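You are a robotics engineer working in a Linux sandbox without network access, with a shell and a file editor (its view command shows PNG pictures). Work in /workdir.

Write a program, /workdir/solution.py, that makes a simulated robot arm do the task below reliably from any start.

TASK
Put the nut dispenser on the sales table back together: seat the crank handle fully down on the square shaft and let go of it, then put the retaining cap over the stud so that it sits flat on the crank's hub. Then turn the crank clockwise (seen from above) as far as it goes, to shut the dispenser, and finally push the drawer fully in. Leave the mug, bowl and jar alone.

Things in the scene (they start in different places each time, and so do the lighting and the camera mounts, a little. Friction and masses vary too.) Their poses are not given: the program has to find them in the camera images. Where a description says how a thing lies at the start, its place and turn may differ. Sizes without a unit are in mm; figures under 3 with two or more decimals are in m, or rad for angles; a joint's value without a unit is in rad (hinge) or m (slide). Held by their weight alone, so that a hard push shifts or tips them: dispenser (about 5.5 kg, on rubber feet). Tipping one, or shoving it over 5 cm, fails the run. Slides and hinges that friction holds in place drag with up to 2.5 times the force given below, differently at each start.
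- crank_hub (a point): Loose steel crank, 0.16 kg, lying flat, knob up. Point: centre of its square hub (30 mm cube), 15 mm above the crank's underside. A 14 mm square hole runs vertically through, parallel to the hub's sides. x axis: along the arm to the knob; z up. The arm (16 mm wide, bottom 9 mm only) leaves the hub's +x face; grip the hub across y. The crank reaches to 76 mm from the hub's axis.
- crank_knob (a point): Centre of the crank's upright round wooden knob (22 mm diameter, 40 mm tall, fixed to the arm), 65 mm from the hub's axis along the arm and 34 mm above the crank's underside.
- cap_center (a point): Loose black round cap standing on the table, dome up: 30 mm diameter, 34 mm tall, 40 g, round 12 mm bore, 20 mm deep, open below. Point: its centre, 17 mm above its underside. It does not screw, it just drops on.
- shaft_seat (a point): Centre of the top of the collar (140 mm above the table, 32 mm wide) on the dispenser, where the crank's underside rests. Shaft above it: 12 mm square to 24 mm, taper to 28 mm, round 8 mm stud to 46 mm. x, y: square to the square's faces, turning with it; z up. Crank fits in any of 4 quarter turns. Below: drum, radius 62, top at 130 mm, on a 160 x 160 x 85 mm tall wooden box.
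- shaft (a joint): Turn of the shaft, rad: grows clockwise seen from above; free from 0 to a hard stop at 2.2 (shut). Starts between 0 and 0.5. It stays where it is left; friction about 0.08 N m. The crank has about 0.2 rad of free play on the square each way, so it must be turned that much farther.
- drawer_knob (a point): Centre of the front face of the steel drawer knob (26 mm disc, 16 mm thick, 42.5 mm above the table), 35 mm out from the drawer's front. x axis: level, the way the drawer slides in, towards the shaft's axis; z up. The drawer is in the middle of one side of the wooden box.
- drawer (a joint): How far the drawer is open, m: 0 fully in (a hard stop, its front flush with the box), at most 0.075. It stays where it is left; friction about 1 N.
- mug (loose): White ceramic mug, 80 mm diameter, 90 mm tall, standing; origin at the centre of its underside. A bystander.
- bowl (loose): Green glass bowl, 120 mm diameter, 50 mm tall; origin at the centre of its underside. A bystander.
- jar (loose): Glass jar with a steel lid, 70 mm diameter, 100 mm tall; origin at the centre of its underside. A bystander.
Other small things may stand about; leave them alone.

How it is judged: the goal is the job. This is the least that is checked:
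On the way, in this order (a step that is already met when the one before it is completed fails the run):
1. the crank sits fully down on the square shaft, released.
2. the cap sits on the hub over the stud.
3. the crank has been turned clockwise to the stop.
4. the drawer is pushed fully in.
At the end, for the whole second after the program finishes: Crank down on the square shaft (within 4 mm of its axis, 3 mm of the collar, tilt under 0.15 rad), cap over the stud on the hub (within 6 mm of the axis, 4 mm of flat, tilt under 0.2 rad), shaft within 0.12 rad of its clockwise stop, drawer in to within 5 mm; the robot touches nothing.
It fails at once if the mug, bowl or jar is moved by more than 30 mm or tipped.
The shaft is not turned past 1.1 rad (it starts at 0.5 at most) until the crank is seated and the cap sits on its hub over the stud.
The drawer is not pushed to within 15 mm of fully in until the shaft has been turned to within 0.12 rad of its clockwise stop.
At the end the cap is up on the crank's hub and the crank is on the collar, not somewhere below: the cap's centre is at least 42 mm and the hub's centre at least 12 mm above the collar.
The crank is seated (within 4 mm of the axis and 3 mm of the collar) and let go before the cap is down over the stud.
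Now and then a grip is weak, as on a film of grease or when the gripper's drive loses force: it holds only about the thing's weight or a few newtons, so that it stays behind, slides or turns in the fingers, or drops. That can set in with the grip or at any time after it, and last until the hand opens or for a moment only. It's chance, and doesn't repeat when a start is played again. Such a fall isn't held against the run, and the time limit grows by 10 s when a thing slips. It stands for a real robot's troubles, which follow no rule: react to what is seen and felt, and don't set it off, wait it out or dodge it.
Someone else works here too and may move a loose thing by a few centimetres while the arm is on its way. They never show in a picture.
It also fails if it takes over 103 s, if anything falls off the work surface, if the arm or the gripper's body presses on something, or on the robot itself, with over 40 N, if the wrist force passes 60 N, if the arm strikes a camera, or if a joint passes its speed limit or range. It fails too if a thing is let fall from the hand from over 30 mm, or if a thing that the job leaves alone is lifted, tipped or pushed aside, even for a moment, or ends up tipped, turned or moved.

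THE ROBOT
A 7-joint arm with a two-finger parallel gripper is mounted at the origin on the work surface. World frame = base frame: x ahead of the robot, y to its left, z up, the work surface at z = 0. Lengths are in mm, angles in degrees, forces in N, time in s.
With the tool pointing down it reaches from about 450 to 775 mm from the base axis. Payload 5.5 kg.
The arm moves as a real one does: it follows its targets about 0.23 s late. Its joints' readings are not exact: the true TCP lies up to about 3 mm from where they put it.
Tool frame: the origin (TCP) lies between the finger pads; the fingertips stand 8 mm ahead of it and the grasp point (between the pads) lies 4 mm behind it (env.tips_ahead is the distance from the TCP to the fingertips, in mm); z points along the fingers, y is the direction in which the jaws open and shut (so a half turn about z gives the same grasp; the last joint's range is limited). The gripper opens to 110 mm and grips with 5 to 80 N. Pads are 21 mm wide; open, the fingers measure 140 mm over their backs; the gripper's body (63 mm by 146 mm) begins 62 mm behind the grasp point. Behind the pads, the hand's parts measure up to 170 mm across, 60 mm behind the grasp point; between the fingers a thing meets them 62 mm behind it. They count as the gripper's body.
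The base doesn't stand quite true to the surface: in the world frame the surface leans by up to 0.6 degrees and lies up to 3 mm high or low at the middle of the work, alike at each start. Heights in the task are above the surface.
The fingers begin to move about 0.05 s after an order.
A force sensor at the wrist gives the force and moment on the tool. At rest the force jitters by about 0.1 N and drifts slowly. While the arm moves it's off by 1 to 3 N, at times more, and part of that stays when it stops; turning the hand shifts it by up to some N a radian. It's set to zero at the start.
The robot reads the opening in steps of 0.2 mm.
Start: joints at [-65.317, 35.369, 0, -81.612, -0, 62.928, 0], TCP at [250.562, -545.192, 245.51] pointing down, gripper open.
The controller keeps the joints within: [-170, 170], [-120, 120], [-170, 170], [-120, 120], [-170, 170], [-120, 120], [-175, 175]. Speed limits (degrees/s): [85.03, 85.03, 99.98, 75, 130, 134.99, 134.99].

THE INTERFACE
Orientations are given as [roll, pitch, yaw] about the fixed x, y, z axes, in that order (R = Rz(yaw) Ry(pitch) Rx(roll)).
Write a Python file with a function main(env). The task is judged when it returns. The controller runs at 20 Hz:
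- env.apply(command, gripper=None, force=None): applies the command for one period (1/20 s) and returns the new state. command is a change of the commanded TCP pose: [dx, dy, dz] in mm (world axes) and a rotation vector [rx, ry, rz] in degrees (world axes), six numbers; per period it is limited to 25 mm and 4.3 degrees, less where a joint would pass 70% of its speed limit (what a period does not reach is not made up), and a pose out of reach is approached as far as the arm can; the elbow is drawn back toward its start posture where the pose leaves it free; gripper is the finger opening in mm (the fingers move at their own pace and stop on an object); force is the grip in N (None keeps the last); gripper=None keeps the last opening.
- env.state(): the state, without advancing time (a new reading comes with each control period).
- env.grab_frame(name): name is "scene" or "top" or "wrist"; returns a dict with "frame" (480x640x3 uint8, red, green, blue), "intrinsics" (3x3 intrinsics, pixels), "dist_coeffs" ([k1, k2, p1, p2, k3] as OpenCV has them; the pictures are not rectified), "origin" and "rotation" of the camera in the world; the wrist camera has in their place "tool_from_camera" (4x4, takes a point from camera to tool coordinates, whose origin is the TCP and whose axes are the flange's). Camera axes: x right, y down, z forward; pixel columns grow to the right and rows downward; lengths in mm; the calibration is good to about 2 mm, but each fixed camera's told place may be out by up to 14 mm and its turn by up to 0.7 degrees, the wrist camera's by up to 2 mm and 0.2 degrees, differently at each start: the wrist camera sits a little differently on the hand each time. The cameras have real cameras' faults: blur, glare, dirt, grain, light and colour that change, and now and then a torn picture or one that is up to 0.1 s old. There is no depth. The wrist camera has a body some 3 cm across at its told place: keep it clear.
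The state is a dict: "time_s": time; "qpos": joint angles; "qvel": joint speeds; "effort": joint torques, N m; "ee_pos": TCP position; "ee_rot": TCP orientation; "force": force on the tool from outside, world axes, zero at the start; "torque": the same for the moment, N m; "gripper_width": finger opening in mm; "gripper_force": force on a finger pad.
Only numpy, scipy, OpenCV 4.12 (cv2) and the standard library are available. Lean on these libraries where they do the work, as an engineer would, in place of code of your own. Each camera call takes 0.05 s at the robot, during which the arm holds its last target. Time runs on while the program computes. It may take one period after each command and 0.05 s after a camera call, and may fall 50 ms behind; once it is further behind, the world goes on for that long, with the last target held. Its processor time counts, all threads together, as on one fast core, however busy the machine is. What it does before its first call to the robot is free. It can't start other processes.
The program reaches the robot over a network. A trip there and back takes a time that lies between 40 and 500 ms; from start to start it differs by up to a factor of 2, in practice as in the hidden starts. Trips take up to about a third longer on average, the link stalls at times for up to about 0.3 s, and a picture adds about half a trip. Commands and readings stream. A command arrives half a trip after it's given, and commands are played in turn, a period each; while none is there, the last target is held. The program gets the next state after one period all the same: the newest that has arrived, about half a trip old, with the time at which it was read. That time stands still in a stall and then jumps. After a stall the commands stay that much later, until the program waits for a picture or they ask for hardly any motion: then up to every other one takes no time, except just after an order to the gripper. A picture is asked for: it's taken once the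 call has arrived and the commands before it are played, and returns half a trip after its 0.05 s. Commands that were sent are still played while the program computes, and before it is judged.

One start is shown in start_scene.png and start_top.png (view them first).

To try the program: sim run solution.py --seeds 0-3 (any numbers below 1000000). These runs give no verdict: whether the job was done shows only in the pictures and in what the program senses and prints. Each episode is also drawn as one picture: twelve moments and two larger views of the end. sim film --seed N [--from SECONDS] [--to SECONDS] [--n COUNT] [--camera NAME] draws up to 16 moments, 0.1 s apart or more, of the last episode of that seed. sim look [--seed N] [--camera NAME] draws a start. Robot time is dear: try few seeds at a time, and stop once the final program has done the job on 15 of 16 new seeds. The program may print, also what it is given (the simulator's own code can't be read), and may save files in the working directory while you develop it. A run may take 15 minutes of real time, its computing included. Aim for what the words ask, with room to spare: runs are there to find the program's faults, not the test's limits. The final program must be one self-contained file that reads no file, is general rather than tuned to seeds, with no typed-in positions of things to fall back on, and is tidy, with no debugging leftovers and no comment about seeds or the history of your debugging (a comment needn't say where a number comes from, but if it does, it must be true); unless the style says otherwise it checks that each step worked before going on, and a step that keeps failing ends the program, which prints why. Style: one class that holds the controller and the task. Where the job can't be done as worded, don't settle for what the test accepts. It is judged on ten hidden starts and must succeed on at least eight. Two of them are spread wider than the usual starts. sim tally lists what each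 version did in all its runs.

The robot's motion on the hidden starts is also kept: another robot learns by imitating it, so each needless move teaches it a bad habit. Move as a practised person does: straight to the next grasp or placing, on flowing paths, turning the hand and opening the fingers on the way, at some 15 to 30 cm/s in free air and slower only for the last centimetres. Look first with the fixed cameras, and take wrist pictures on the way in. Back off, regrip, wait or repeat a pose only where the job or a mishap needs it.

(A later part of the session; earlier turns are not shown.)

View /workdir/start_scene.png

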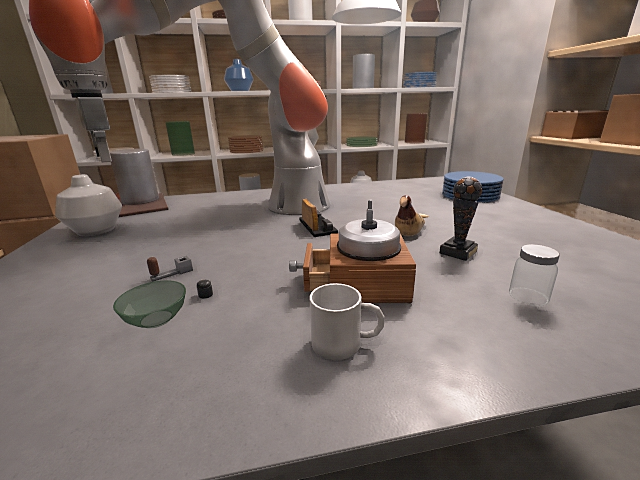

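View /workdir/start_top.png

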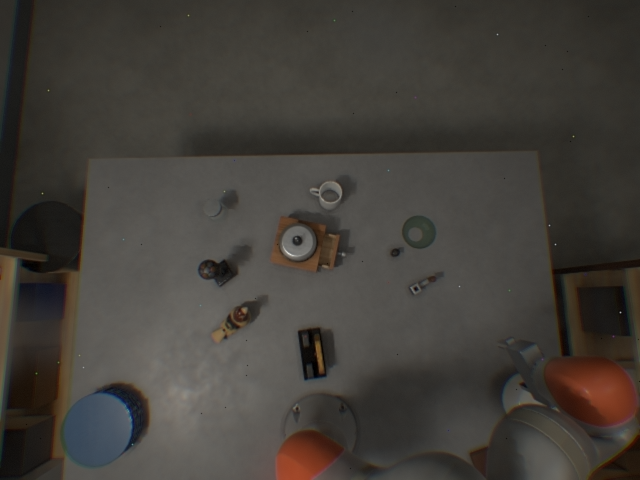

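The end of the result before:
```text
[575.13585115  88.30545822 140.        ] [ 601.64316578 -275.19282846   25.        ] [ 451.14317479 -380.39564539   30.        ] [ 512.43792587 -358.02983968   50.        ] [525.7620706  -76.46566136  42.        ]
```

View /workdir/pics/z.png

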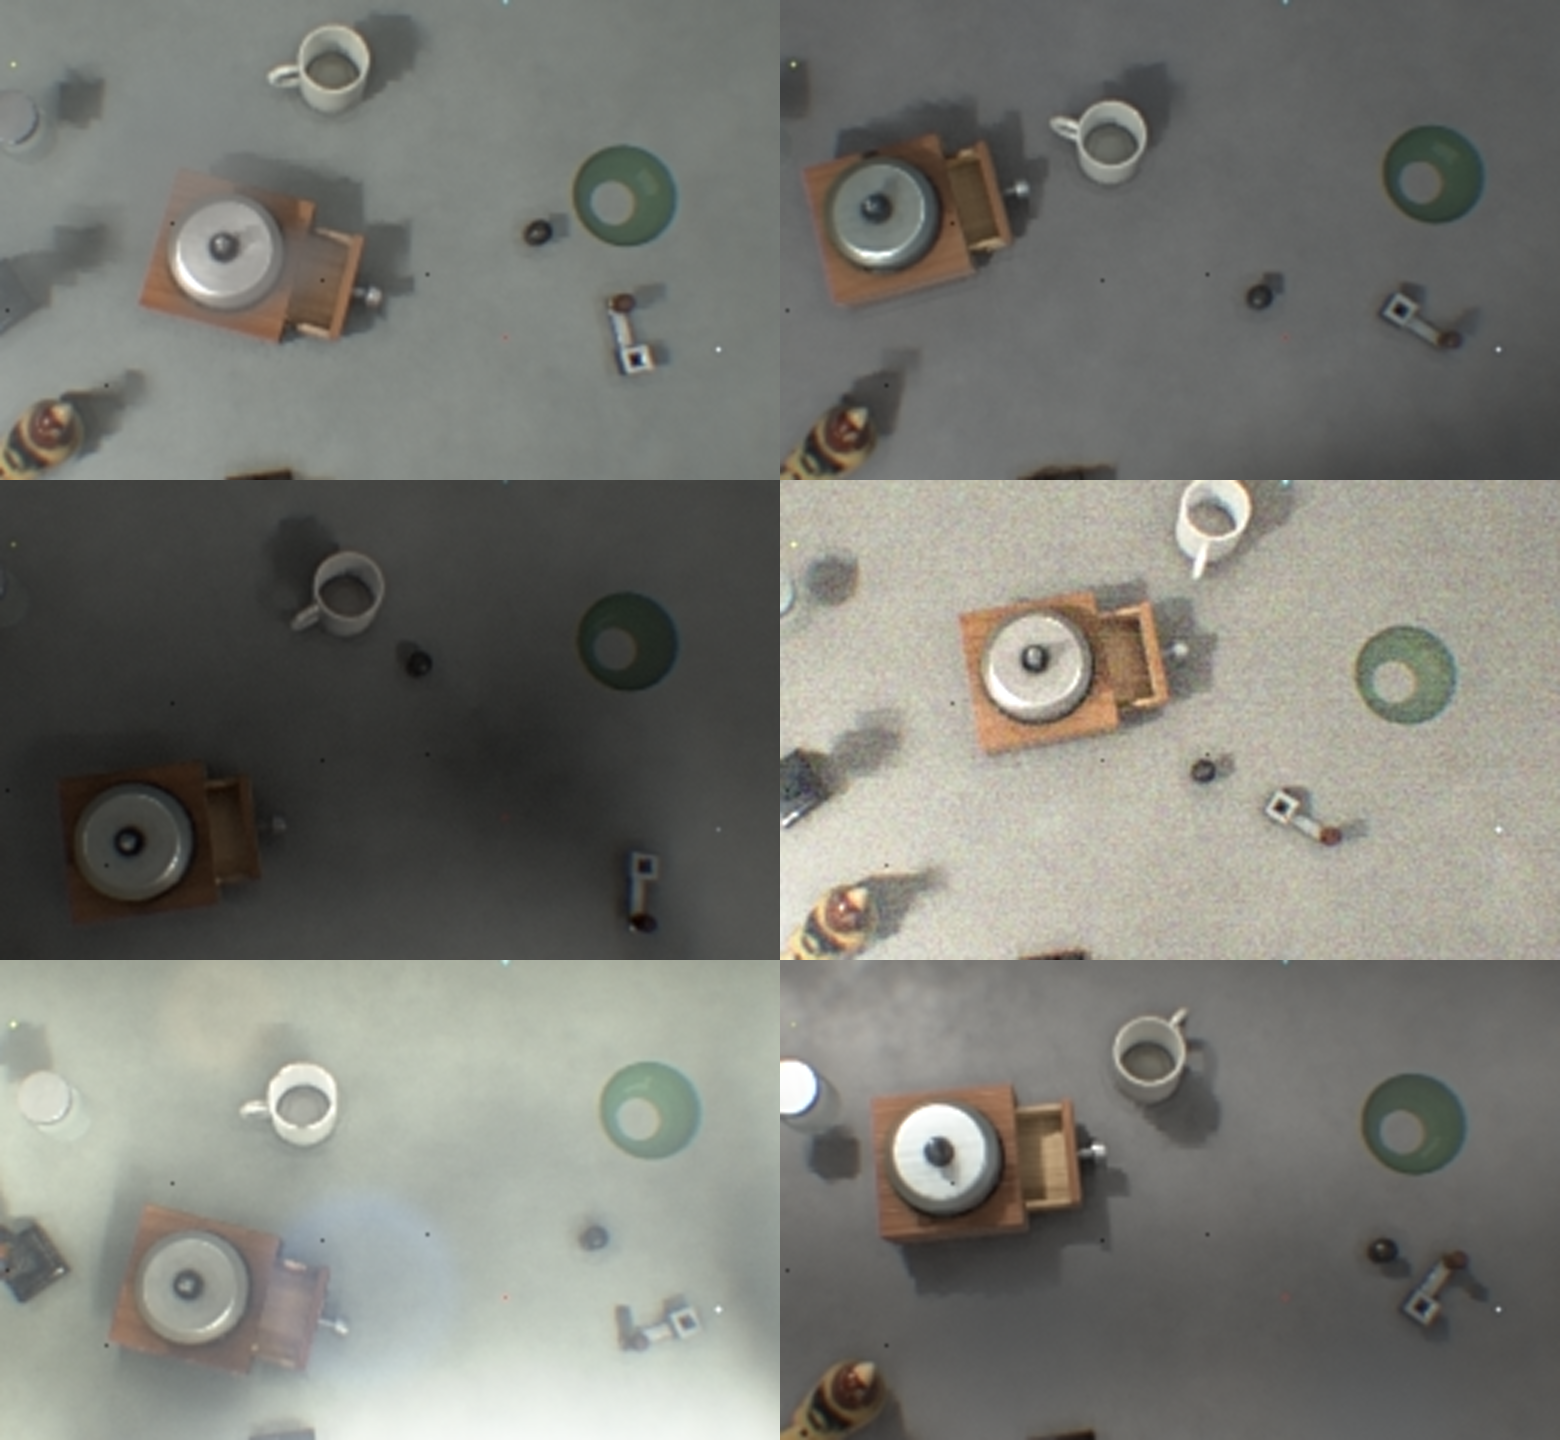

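```bash
cd /workdir; cat > dev/base.py <<'E'
import pickle, numpy as np
from scipy.spatial.transform import Rotation as Rot
class B:
    def __init__(s,env):
        s.env=env; s.s=env.state(); s.p=np.array(s.s['ee_pos']); s.R=Rot.from_euler('xyz',s.s['ee_rot'],degrees=True); s.log=[]; s.pics=[]
    def step(s,p,R,g=None,f=None):
        d=np.r_[p-s.p,(R*s.R.inv()).as_rotvec(degrees=True)]
        s.s=s.env.apply(d,gripper=g,force=f); s.p=np.array(p,float); s.R=R; s.log.append((s.p.copy(),s.s))
    def go(s,p,yaw,v=150,g=None,f=None):
        p=np.array(p,float);p0=s.p.copy();R0=s.R;R1=Rot.from_euler('xyz',[180,0,yaw],degrees=True);rv=(R1*R0.inv()).as_rotvec(degrees=True)
        n=int(max(np.linalg.norm(p-p0)/v,np.linalg.norm(rv)/50,.2)*20)+1
        for i in range(1,n+1):
            u=i/n;u=u*u*(3-2*u);s.step(p0+(p-p0)*u,Rot.from_rotvec(rv*u,degrees=True)*R0,g,f)
    def wait(s,n,g=None,f=None):
        for i in range(n): s.step(s.p,s.R,g,f)
    def pic(s,tag,cam='wrist'):
        a=s.env.state();f=s.env.grab_frame(cam);s.s=s.env.state();s.pics.append((tag,cam,f,a,s.s));print(tag,a['time_s'],s.s['time_s'],np.round(s.s['ee_pos']-s.p,2),s.s['gripper_width'],np.round(s.s['force'],1))
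    def save(s,n): pickle.dump((s.log,s.pics),open(f'/workdir/data/{n}.pkl','wb'))
E
cat dev/base.py > dev/p1.py; cat >> dev/p1.py <<'E'
def main(env):
    b=B(env); b.pic('top','top'); b.pic('scene','scene')
    b.go([451,-380,170],200,g=50); b.wait(7); b.pic('crank170')
    b.go([451,-380,80],200); b.wait(7); b.pic('crank80')
    b.go([601,-275,150],160); b.wait(7); b.pic('cap150')
    b.go([601,-275,70],160); b.wait(7); b.pic('cap70')
    b.go([560,-200,60],160,g=0); b.go([560,-200,16],160); b.wait(8); b.pic('closed')
    f0=b.s['force'][2]
    for i in range(60):
        b.step(b.p-[0,0,.3],b.R)
        if b.s['force'][2]-f0>6: break
    b.wait(10)
    b.go([560,-200,280],180,g=50);b.go([575,88,280],180); b.wait(7); b.pic('disp280')
    b.go([575,88,215],180); b.wait(7); b.pic('disp215')
    b.go([575,88,215],100); b.wait(7); b.pic('disp215b')
    b.go([525,-90,200],80,g=0); b.wait(7); b.pic('drawer')
    b.save('p1')
E
sim run dev/p1.py --seeds 0; python3 -c "
import pickle,cv2,numpy as np
log,pics=pickle.load(open('data/p1.pkl','rb'))
ims=[p[2]['frame'][...,::-1] for p in pics[2:]]
cv2.imwrite('pics/z.png',np.vstack([np.hstack(ims[i:i+3]) for i in range(0,9,3)]))
for p,s in log:
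    if p[2]<17: print(round(s['time_s'],2),p[2].round(2),s['ee_pos'].round(2),s['force'].round(1))
"
```

View /workdir/pics/z.png

```text
seed 0: stopped at 10.67 s: the force at the wrist passed 60 N (10.67 s)
  peaks (forces smoothed over 0.04 s; joint_speed as a share of its limit): {'wrist_N': 60.06, 'joint_speed': 0.39}
  printed:
    top 0.0 0.1417 [0.01 0.02 0.01] 110.432 [0.1 0.1 0. ]
    scene 0.1417 0.375 [-0.01  0.01 -0.02] 110.432 [-0.  -0.   0.1]
    crank170 2.575 2.8 [-0.29 -0.19  0.07] 49.952 [-1.4 -0.9 -0.2]
    crank80 3.8 4.0083 [-0.02  0.06  0.71] 49.952 [-1.6 -0.6 -0. ]
    cap150 5.7 5.925 [-0.38 -0.24 -0.18] 49.952 [-0.8 -0.1  0.2]
    cap70 6.8333 7.0333 [-0.02 -0.02  1.02] 49.952 [-0.9 -0.4 -0.1]
    closed 8.3417 8.5333 [ 0.02 -0.04  0.7 ] 0.448 [-1.   0.  -0.1]
seed 0 drawn, picture: /workdir/pics/film_3_0.png
1 run
Traceback (most recent call last):
  File "<string>", line 3, in <module>
    log,pics=pickle.load(open('data/p1.pkl','rb'))
                         ~~~~^^^^^^^^^^^^^^^^^^^^
FileNotFoundError: [Errno 2] No such file or directory: 'data/p1.pkl'
```

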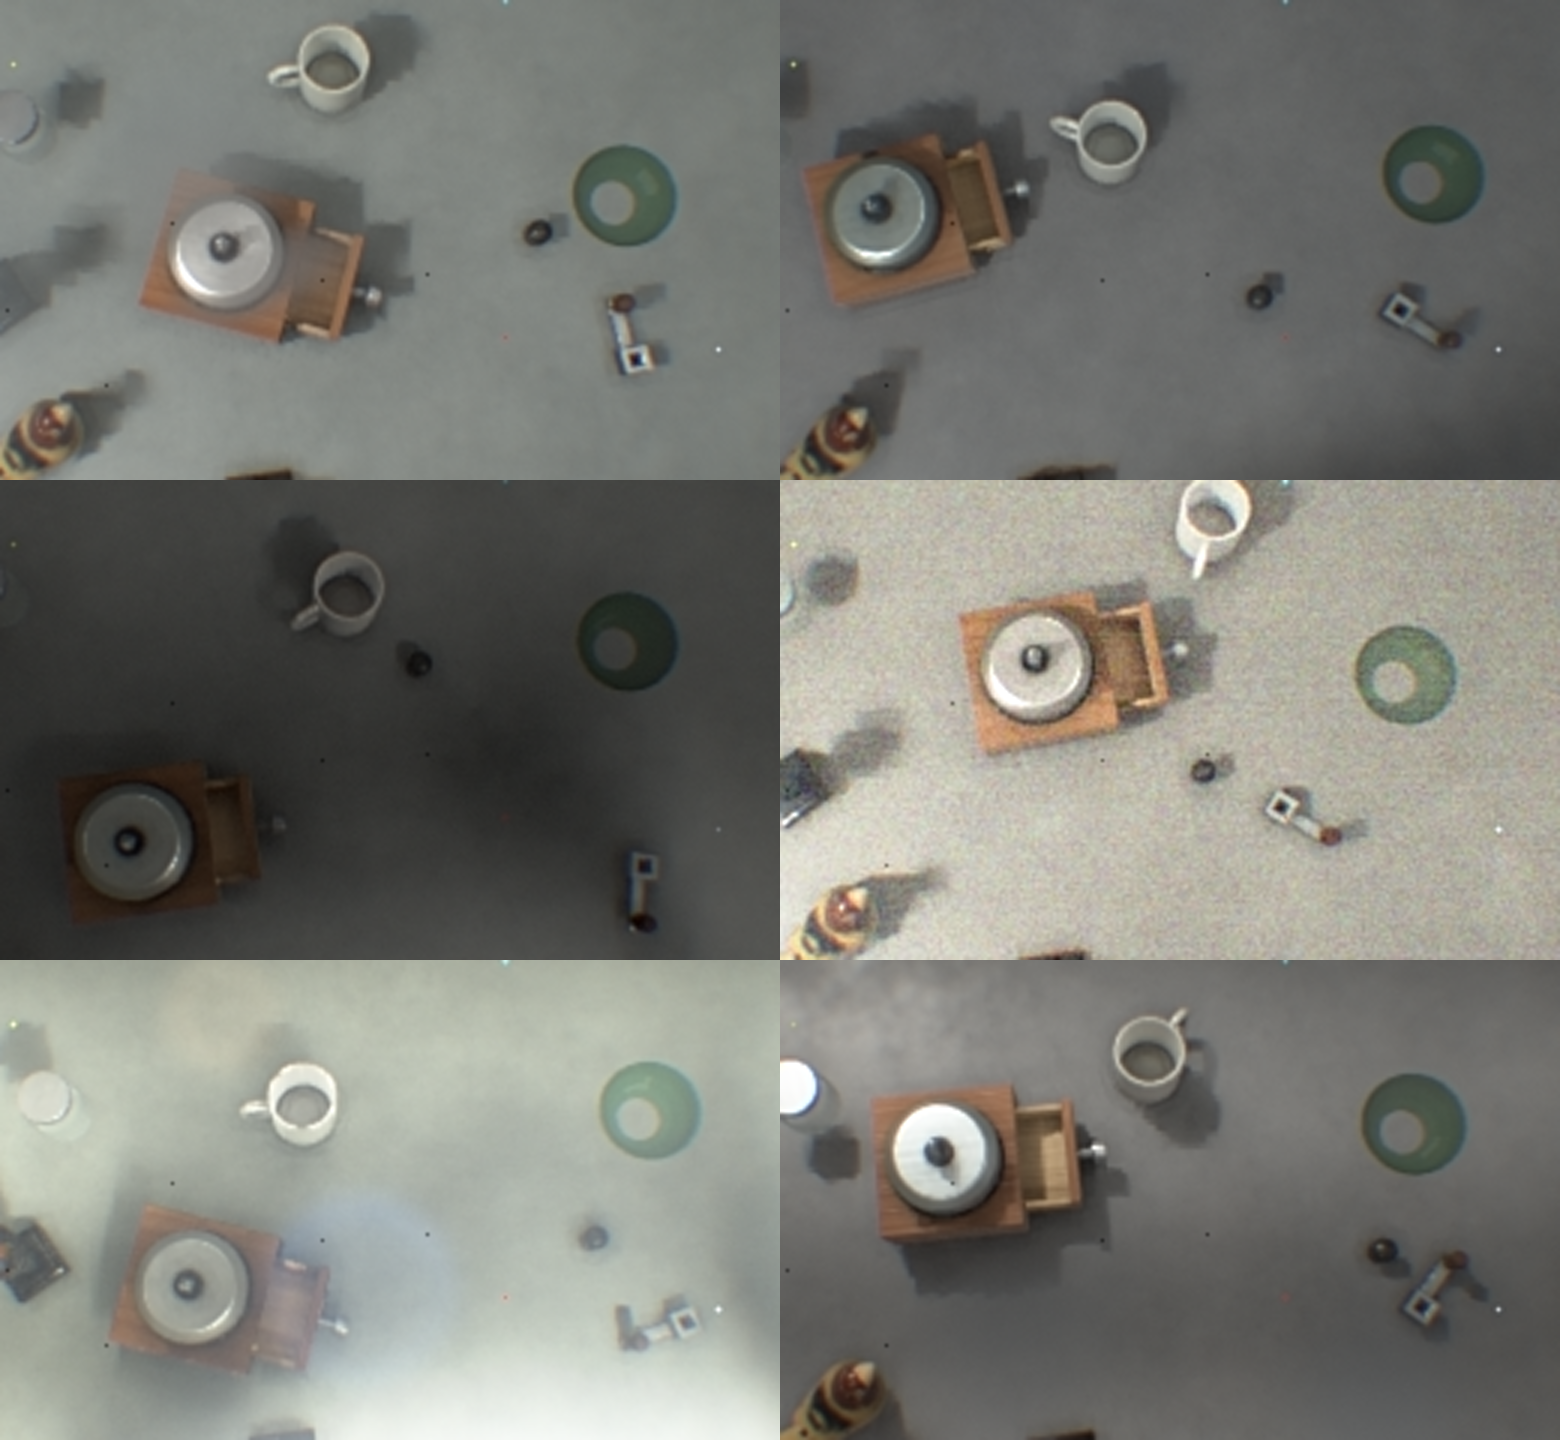

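```bash
cd /workdir; cat dev/base.py > dev/p1.py; cat >> dev/p1.py <<'E'
def main(env):
    b=B(env); b.pic('top','top'); b.pic('scene','scene')
    b.go([451,-380,170],200,g=50); b.wait(7); b.pic('crank170')
    b.go([451,-380,80],200); b.wait(7); b.pic('crank80')
    b.go([601,-275,150],160); b.wait(7); b.pic('cap150')
    b.go([601,-275,70],160); b.wait(7); b.pic('cap70')
    b.go([560,-200,280],180,g=50);b.go([575,88,280],180); b.wait(7); b.pic('disp280')
    b.go([575,88,215],180); b.wait(7); b.pic('disp215')
    b.go([575,88,215],100); b.wait(7); b.pic('disp215b')
    b.go([525,-90,200],80,g=0); b.wait(7); b.pic('drawer')
    b.go([560,-200,60],160,g=0); b.go([560,-200,9.5],160); b.wait(8); b.pic('closed')
    b.save('p1')
    f0=b.s['force'][2]
    for i in range(60):
        b.step(b.p-[0,0,.1],b.R)
        if b.s['force'][2]-f0>2: break
    b.wait(12)
    b.step(b.p+[0,0,3],b.R); b.wait(14)
    b.save('p1')
E
sim run dev/p1.py --seeds 0; python3 -c "
import pickle,cv2,numpy as np
log,pics=pickle.load(open('data/p1.pkl','rb'))
ims=[p[2]['frame'][...,::-1] for p in pics[2:]]
cv2.imwrite('pics/z.png',np.vstack([np.hstack(ims[i:i+3]) for i in range(0,9,3)]))
for p,s in log:
    if p[2]<17: print(round(s['time_s'],2),p[2].round(2),s['ee_pos'].round(2),s['force'].round(1))
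"
```

View /workdir/pics/z.png

```text
seed 0: ran (23.18 s)
  peaks (forces smoothed over 0.04 s; joint_speed as a share of its limit): {'wrist_N': 27.18, 'joint_speed': 0.5}
  printed:
    top 0.0 0.1417 [0.01 0.02 0.01] 110.432 [0.1 0.1 0. ]
    scene 0.1417 0.375 [-0.01  0.01 -0.02] 110.432 [-0.  -0.   0.1]
    crank170 2.575 2.8 [-0.29 -0.19  0.07] 49.952 [-1.4 -0.9 -0.2]
    crank80 3.8 4.0083 [-0.02  0.06  0.71] 49.952 [-1.6 -0.6 -0. ]
    cap150 5.7 5.925 [-0.38 -0.24 -0.18] 49.952 [-0.8 -0.1  0.2]
    cap70 6.8333 7.0333 [-0.02 -0.02  1.02] 49.952 [-0.9 -0.4 -0.1]
    disp280 10.8833 11.0917 [-0.03 -0.46 -0.  ] 49.952 [-1.3 -0.5 -0.1]
    disp215 11.9167 12.1083 [-0.02  0.    1.1 ] 49.952 [-1.2 -0.6 -0.2]
    disp215b 14.1167 14.3167 [-0.04 -0.01 -0.05] 49.952 [0.1 0.1 0.2]
    drawer 15.9083 16.125 [0.15 0.53 0.02] 0.448 [ 0.8 -0.2 -0.2]
    closed 18.5167 18.7667 [-0.02  0.08  0.7 ] 0.448 [-1.2 -0.2 -0. ]
seed 0 drawn, picture: /workdir/pics/film_4_0.png
1 run
18.07 12.3 [ 559.24 -197.58   62.21] [-0.9  0.3  1.2]
18.12 9.5 [ 559.55 -198.5    58.97] [-1.2 -0.4  1.3]
18.18 9.5 [ 559.89 -198.93   54.2 ] [-1.2 -0.8  0.9]
18.2 9.5 [ 559.96 -199.17   51.16] [-1.6 -1.3  0.5]
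18.27 9.5 [ 560.16 -199.57   41.79] [-1.  -0.6  0.1]
18.32 9.5 [ 560.19 -199.78   33.06] [-0.5  0.1  0.2]
18.38 9.5 [ 560.1  -199.82   26.4 ] [-0.4  0.2 -0.4]
18.38 9.5 [ 560.1  -199.82   26.4 ] [-0.4  0.2 -0.4]
18.38 9.5 [ 560.1  -199.82   26.4 ] [-0.4  0.2 -0.4]
18.52 9.5 [ 559.98 -199.86   15.27] [-1.4 -0.2 -0.8]
18.82 9.4 [ 559.97 -199.92    9.91] [-1.1  0.1 -0. ]
18.88 9.3 [ 559.96 -199.97    9.8 ] [-1.1  0.  -0.1]
18.93 9.2 [ 559.97 -199.99    9.68] [-1.  -0.2 -0. ]
18.98 9.1 [ 559.97 -199.93    9.6 ] [-1.1 -0.2 -0.1]
19.02 9.0 [ 559.96 -199.97    9.49] [-1.  -0.2 -0. ]
19.07 8.9 [ 559.98 -199.98    9.46] [-1.1 -0.2 -0. ]
19.1 8.8 [ 560.   -200.      9.45] [-0.9 -0.2  0.1]
19.17 8.7 [ 559.99 -200.02    9.33] [-0.9 -0.1  0. ]
19.23 8.6 [ 559.97 -199.99    9.21] [-1.  -0.1  0.2]
19.26 8.5 [ 559.97 -199.99    9.15] [-1.1 -0.1  0. ]
19.32 8.4 [ 559.94 -199.99    9.  ] [-1.  -0.1 -0.1]
19.37 8.3 [ 559.97 -199.98    8.93] [-1.1 -0.2 -0.1]
19.43 8.2 [ 560.   -199.96    8.83] [-1.  -0.1 -0. ]
19.48 8.1 [ 559.99 -199.97    8.73] [-1.1 -0.2 -0.2]
19.51 8.0 [ 560.02 -199.96    8.69] [-0.9 -0.2 -0. ]
19.57 7.9 [ 560.   -199.99    8.54] [-0.9 -0.1  0.1]
19.62 7.8 [ 559.98 -199.97    8.42] [-0.9  0.1 -0. ]
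19.68 7.7 [ 559.98 -199.98    8.33] [-1.  -0.1 -0.1]
19.73 7.6 [ 559.96 -199.98    8.22] [-1.  -0.   0.1]
19.77 7.5 [ 559.97 -200.      8.15] [-1.  -0.   0.1]
19.8 7.4 [ 560.   -199.95    8.09] [-1.   0.1  0.1]
19.87 7.3 [ 559.98 -200.01    7.93] [-1.  -0.3  0. ]
19.92 7.2 [ 559.98 -199.98    7.85] [-0.9 -0.2  0.1]
19.98 7.1 [ 559.96 -199.97    7.72] [-1.  -0.2  0.1]
20.02 7.0 [ 559.99 -199.96    7.64] [-1.  0.  0.]
20.07 6.9 [ 559.99 -200.      7.54] [-0.9 -0.   0. ]
20.12 6.8 [ 559.96 -199.99    7.43] [-1.  -0.1  0.2]
20.15 6.7 [ 559.99 -200.      7.4 ] [-0.9 -0.2  0.3]
20.21 6.6 [ 559.97 -199.97    7.25] [-1.   0.   0.2]
20.27 6.5 [ 559.96 -199.99    7.14] [-0.9 -0.2  0.1]
20.31 6.4 [ 560.   -200.      7.09] [-1.   0.1  0.1]
20.35 6.3 [ 559.96 -199.98    6.97] [-1.  -0.   0.1]
20.43 6.2 [ 560.   -199.96    6.9 ] [-2.6  0.4  5.8]
20.48 6.2 [ 560.   -199.98    6.87] [-3.7  0.8  9.5]
20.52 6.2 [ 559.96 -200.01    6.82] [-4.8  1.2 12.9]
20.56 6.2 [ 560.   -199.98    6.81] [-5.6  1.5 15.3]
20.62 6.2 [ 560.01 -199.99    6.8 ] [-7.   2.  19.4]
20.68 6.2 [ 559.99 -200.      6.77] [-7.7  2.2 21.6]
20.72 6.2 [ 560.01 -200.01    6.78] [-8.2  2.4 22.9]
20.77 6.2 [ 560.03 -199.98    6.79] [-8.6  2.5 24. ]
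20.82 6.2 [ 560.04 -199.97    6.8 ] [-8.8  2.5 24.7]
20.88 6.2 [ 559.99 -200.03    6.77] [-8.9  2.6 25.2]
20.91 6.2 [ 559.98 -199.98    6.74] [-9.   2.7 25.4]
20.98 6.2 [ 559.99 -199.99    6.74] [-9.1  2.7 25.6]
21.02 6.2 [ 559.98 -200.      6.74] [-9.2  2.8 25.7]
21.07 9.2 [ 560.05 -200.03    6.78] [-9.1  2.8 25.7]
21.12 9.2 [ 560.   -200.02    6.76] [-9.2  2.7 25.8]
21.17 9.2 [ 560.01 -199.98    6.75] [-9.2  2.8 25.9]
21.23 9.2 [ 559.96 -200.      6.85] [-5.7  1.4 13.4]
21.27 9.2 [ 559.97 -200.01    7.05] [-0.9  0.1 -0.1]
21.32 9.2 [ 559.99 -200.      7.43] [-1.1  0.2 -0.2]
21.38 9.2 [ 559.99 -199.98    7.97] [-1.1  0.   0.4]
21.43 9.2 [ 559.99 -199.98    8.33] [-0.8  0.2  0.2]
21.46 9.2 [ 560.   -200.      8.55] [-1.   0.1  0.1]
21.52 9.2 [ 559.99 -199.99    8.78] [-1.1  0.2 -0. ]
21.57 9.2 [ 559.98 -199.96    8.92] [-1.   0.2  0. ]
21.62 9.2 [ 559.97 -200.01    8.99] [-0.9  0.1 -0. ]
21.66 9.2 [ 559.99 -199.99    9.07] [-1.   0.1 -0.1]
21.73 9.2 [ 559.95 -199.96    9.08] [-0.9  0.   0.1]
21.75 9.2 [ 559.97 -200.      9.11] [-1.   0.3 -0.1]
```

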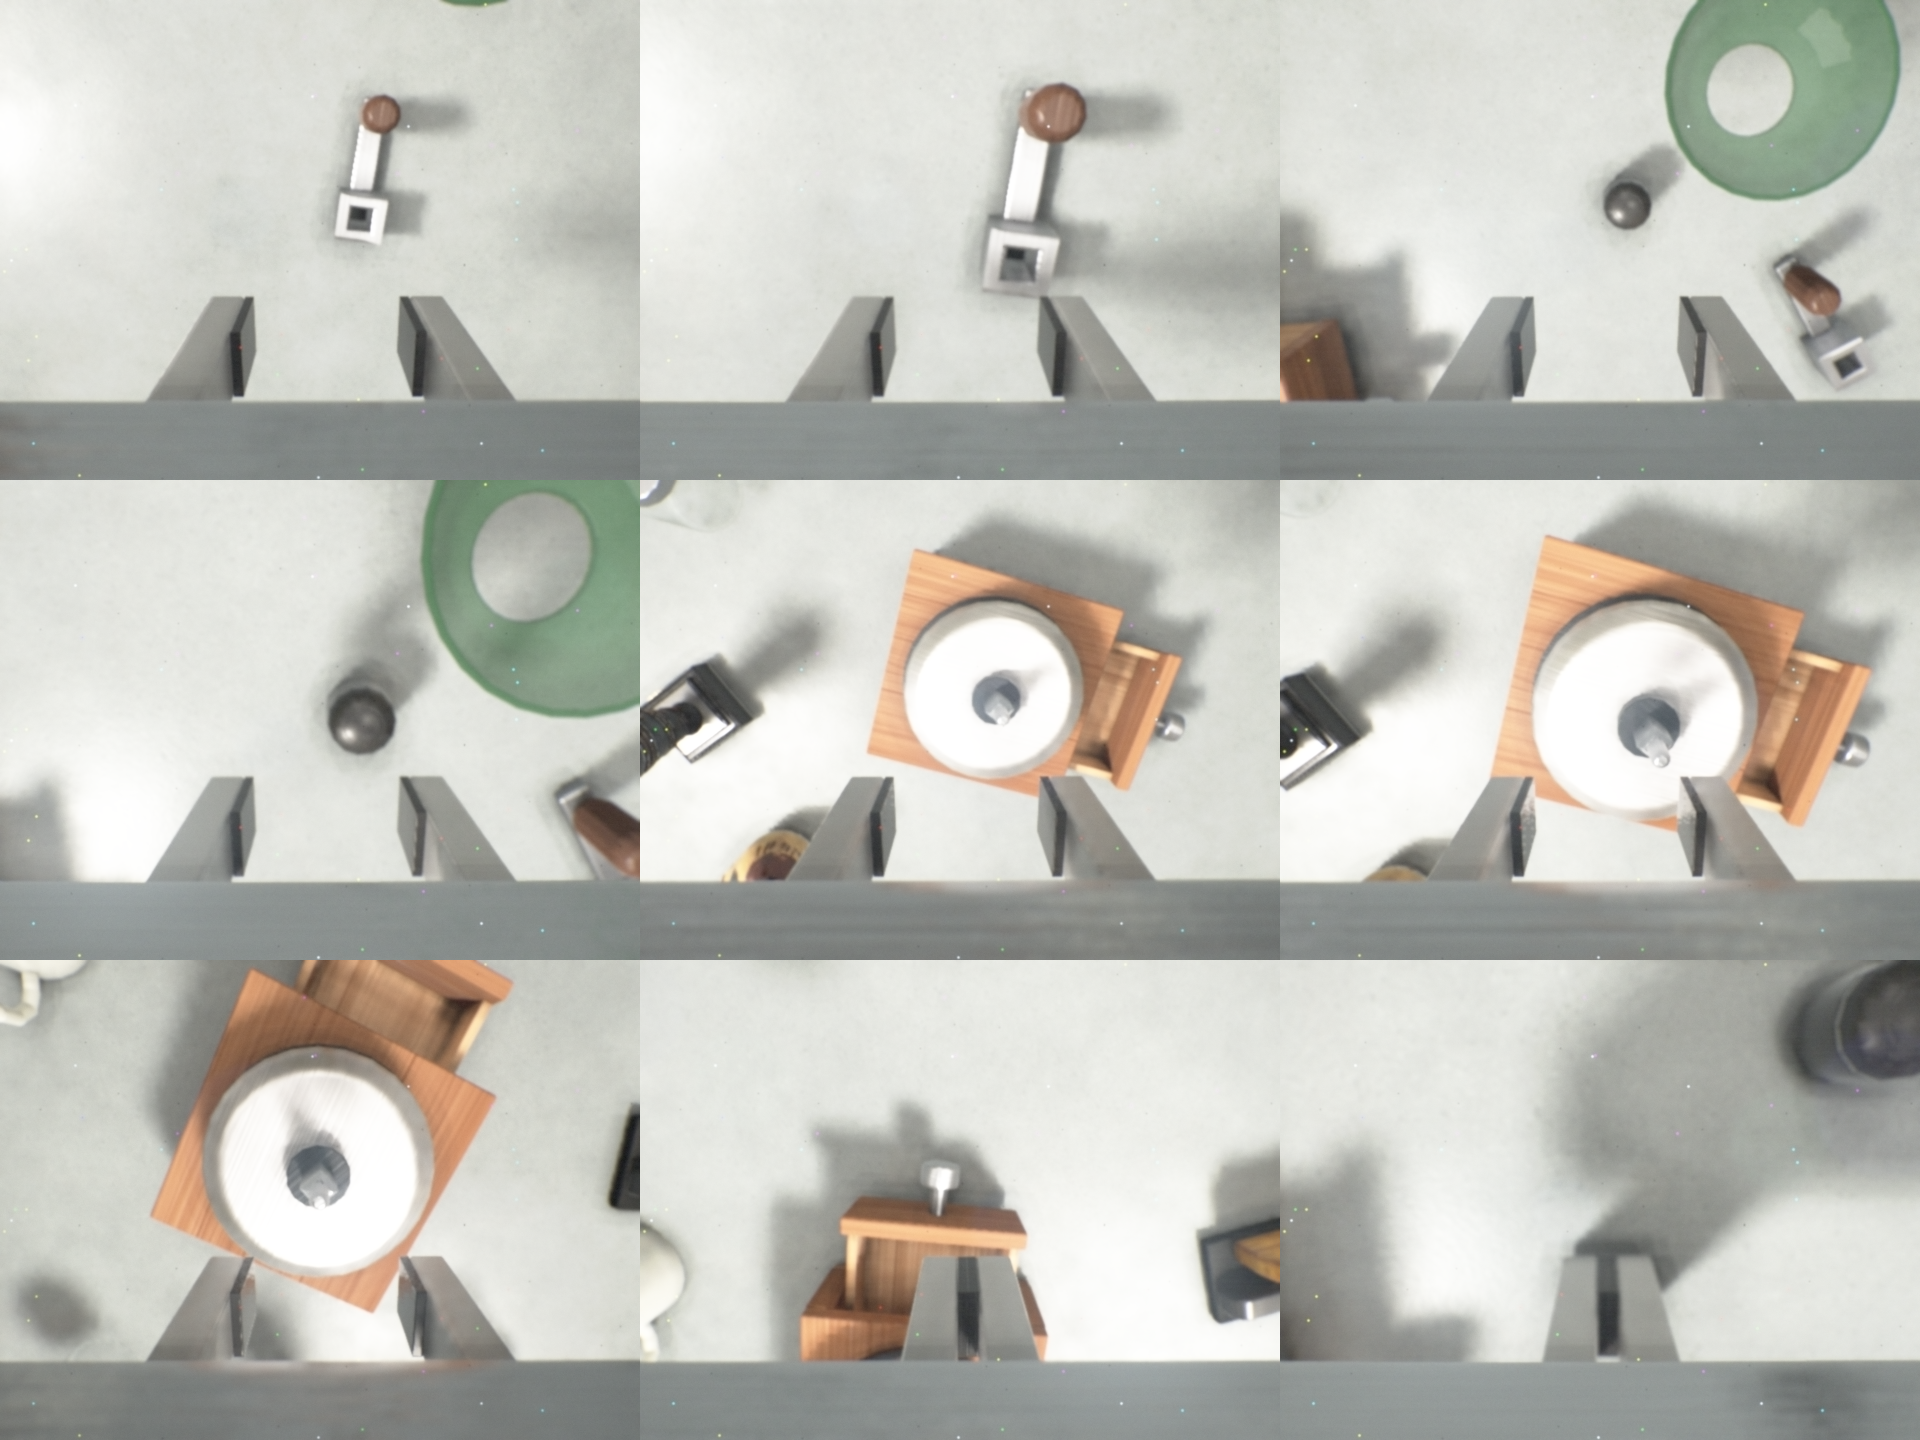

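```bash
cd /workdir; python3 -c "
import pickle,cv2,numpy as np
log,pics=pickle.load(open('data/p1.pkl','rb'))
P={p[0]:p[2]['frame'][...,::-1] for p in pics}
def c(t,u,v,r=60): return cv2.resize(P[t][v-r:v+r,u-r:u+r],(480,480),interpolation=cv2.INTER_CUBIC)
S=cv2.imread('looks/scene_15.png');P['s']=S;P['s2']=cv2.imread('looks/scene_22.png');P['s3']=cv2.imread('looks/scene_17.png')
ims=[c('crank80',380,250),c('crank80',410,115),c('cap70',362,240),c('closed',560,80,80),c('disp280',356,220,40),c('disp215',372,255,50),c('disp215b',320,220,50),c('drawer',295,270,110),c('s',190,270,40),c('s2',380,245,80),c('s2',165,265,40),c('s3',345,215,40)]
cv2.imwrite('pics/z.png',np.vstack([np.hstack(ims[i:i+4]) for i in range(0,12,4)]))
"
```

View /workdir/pics/z.png

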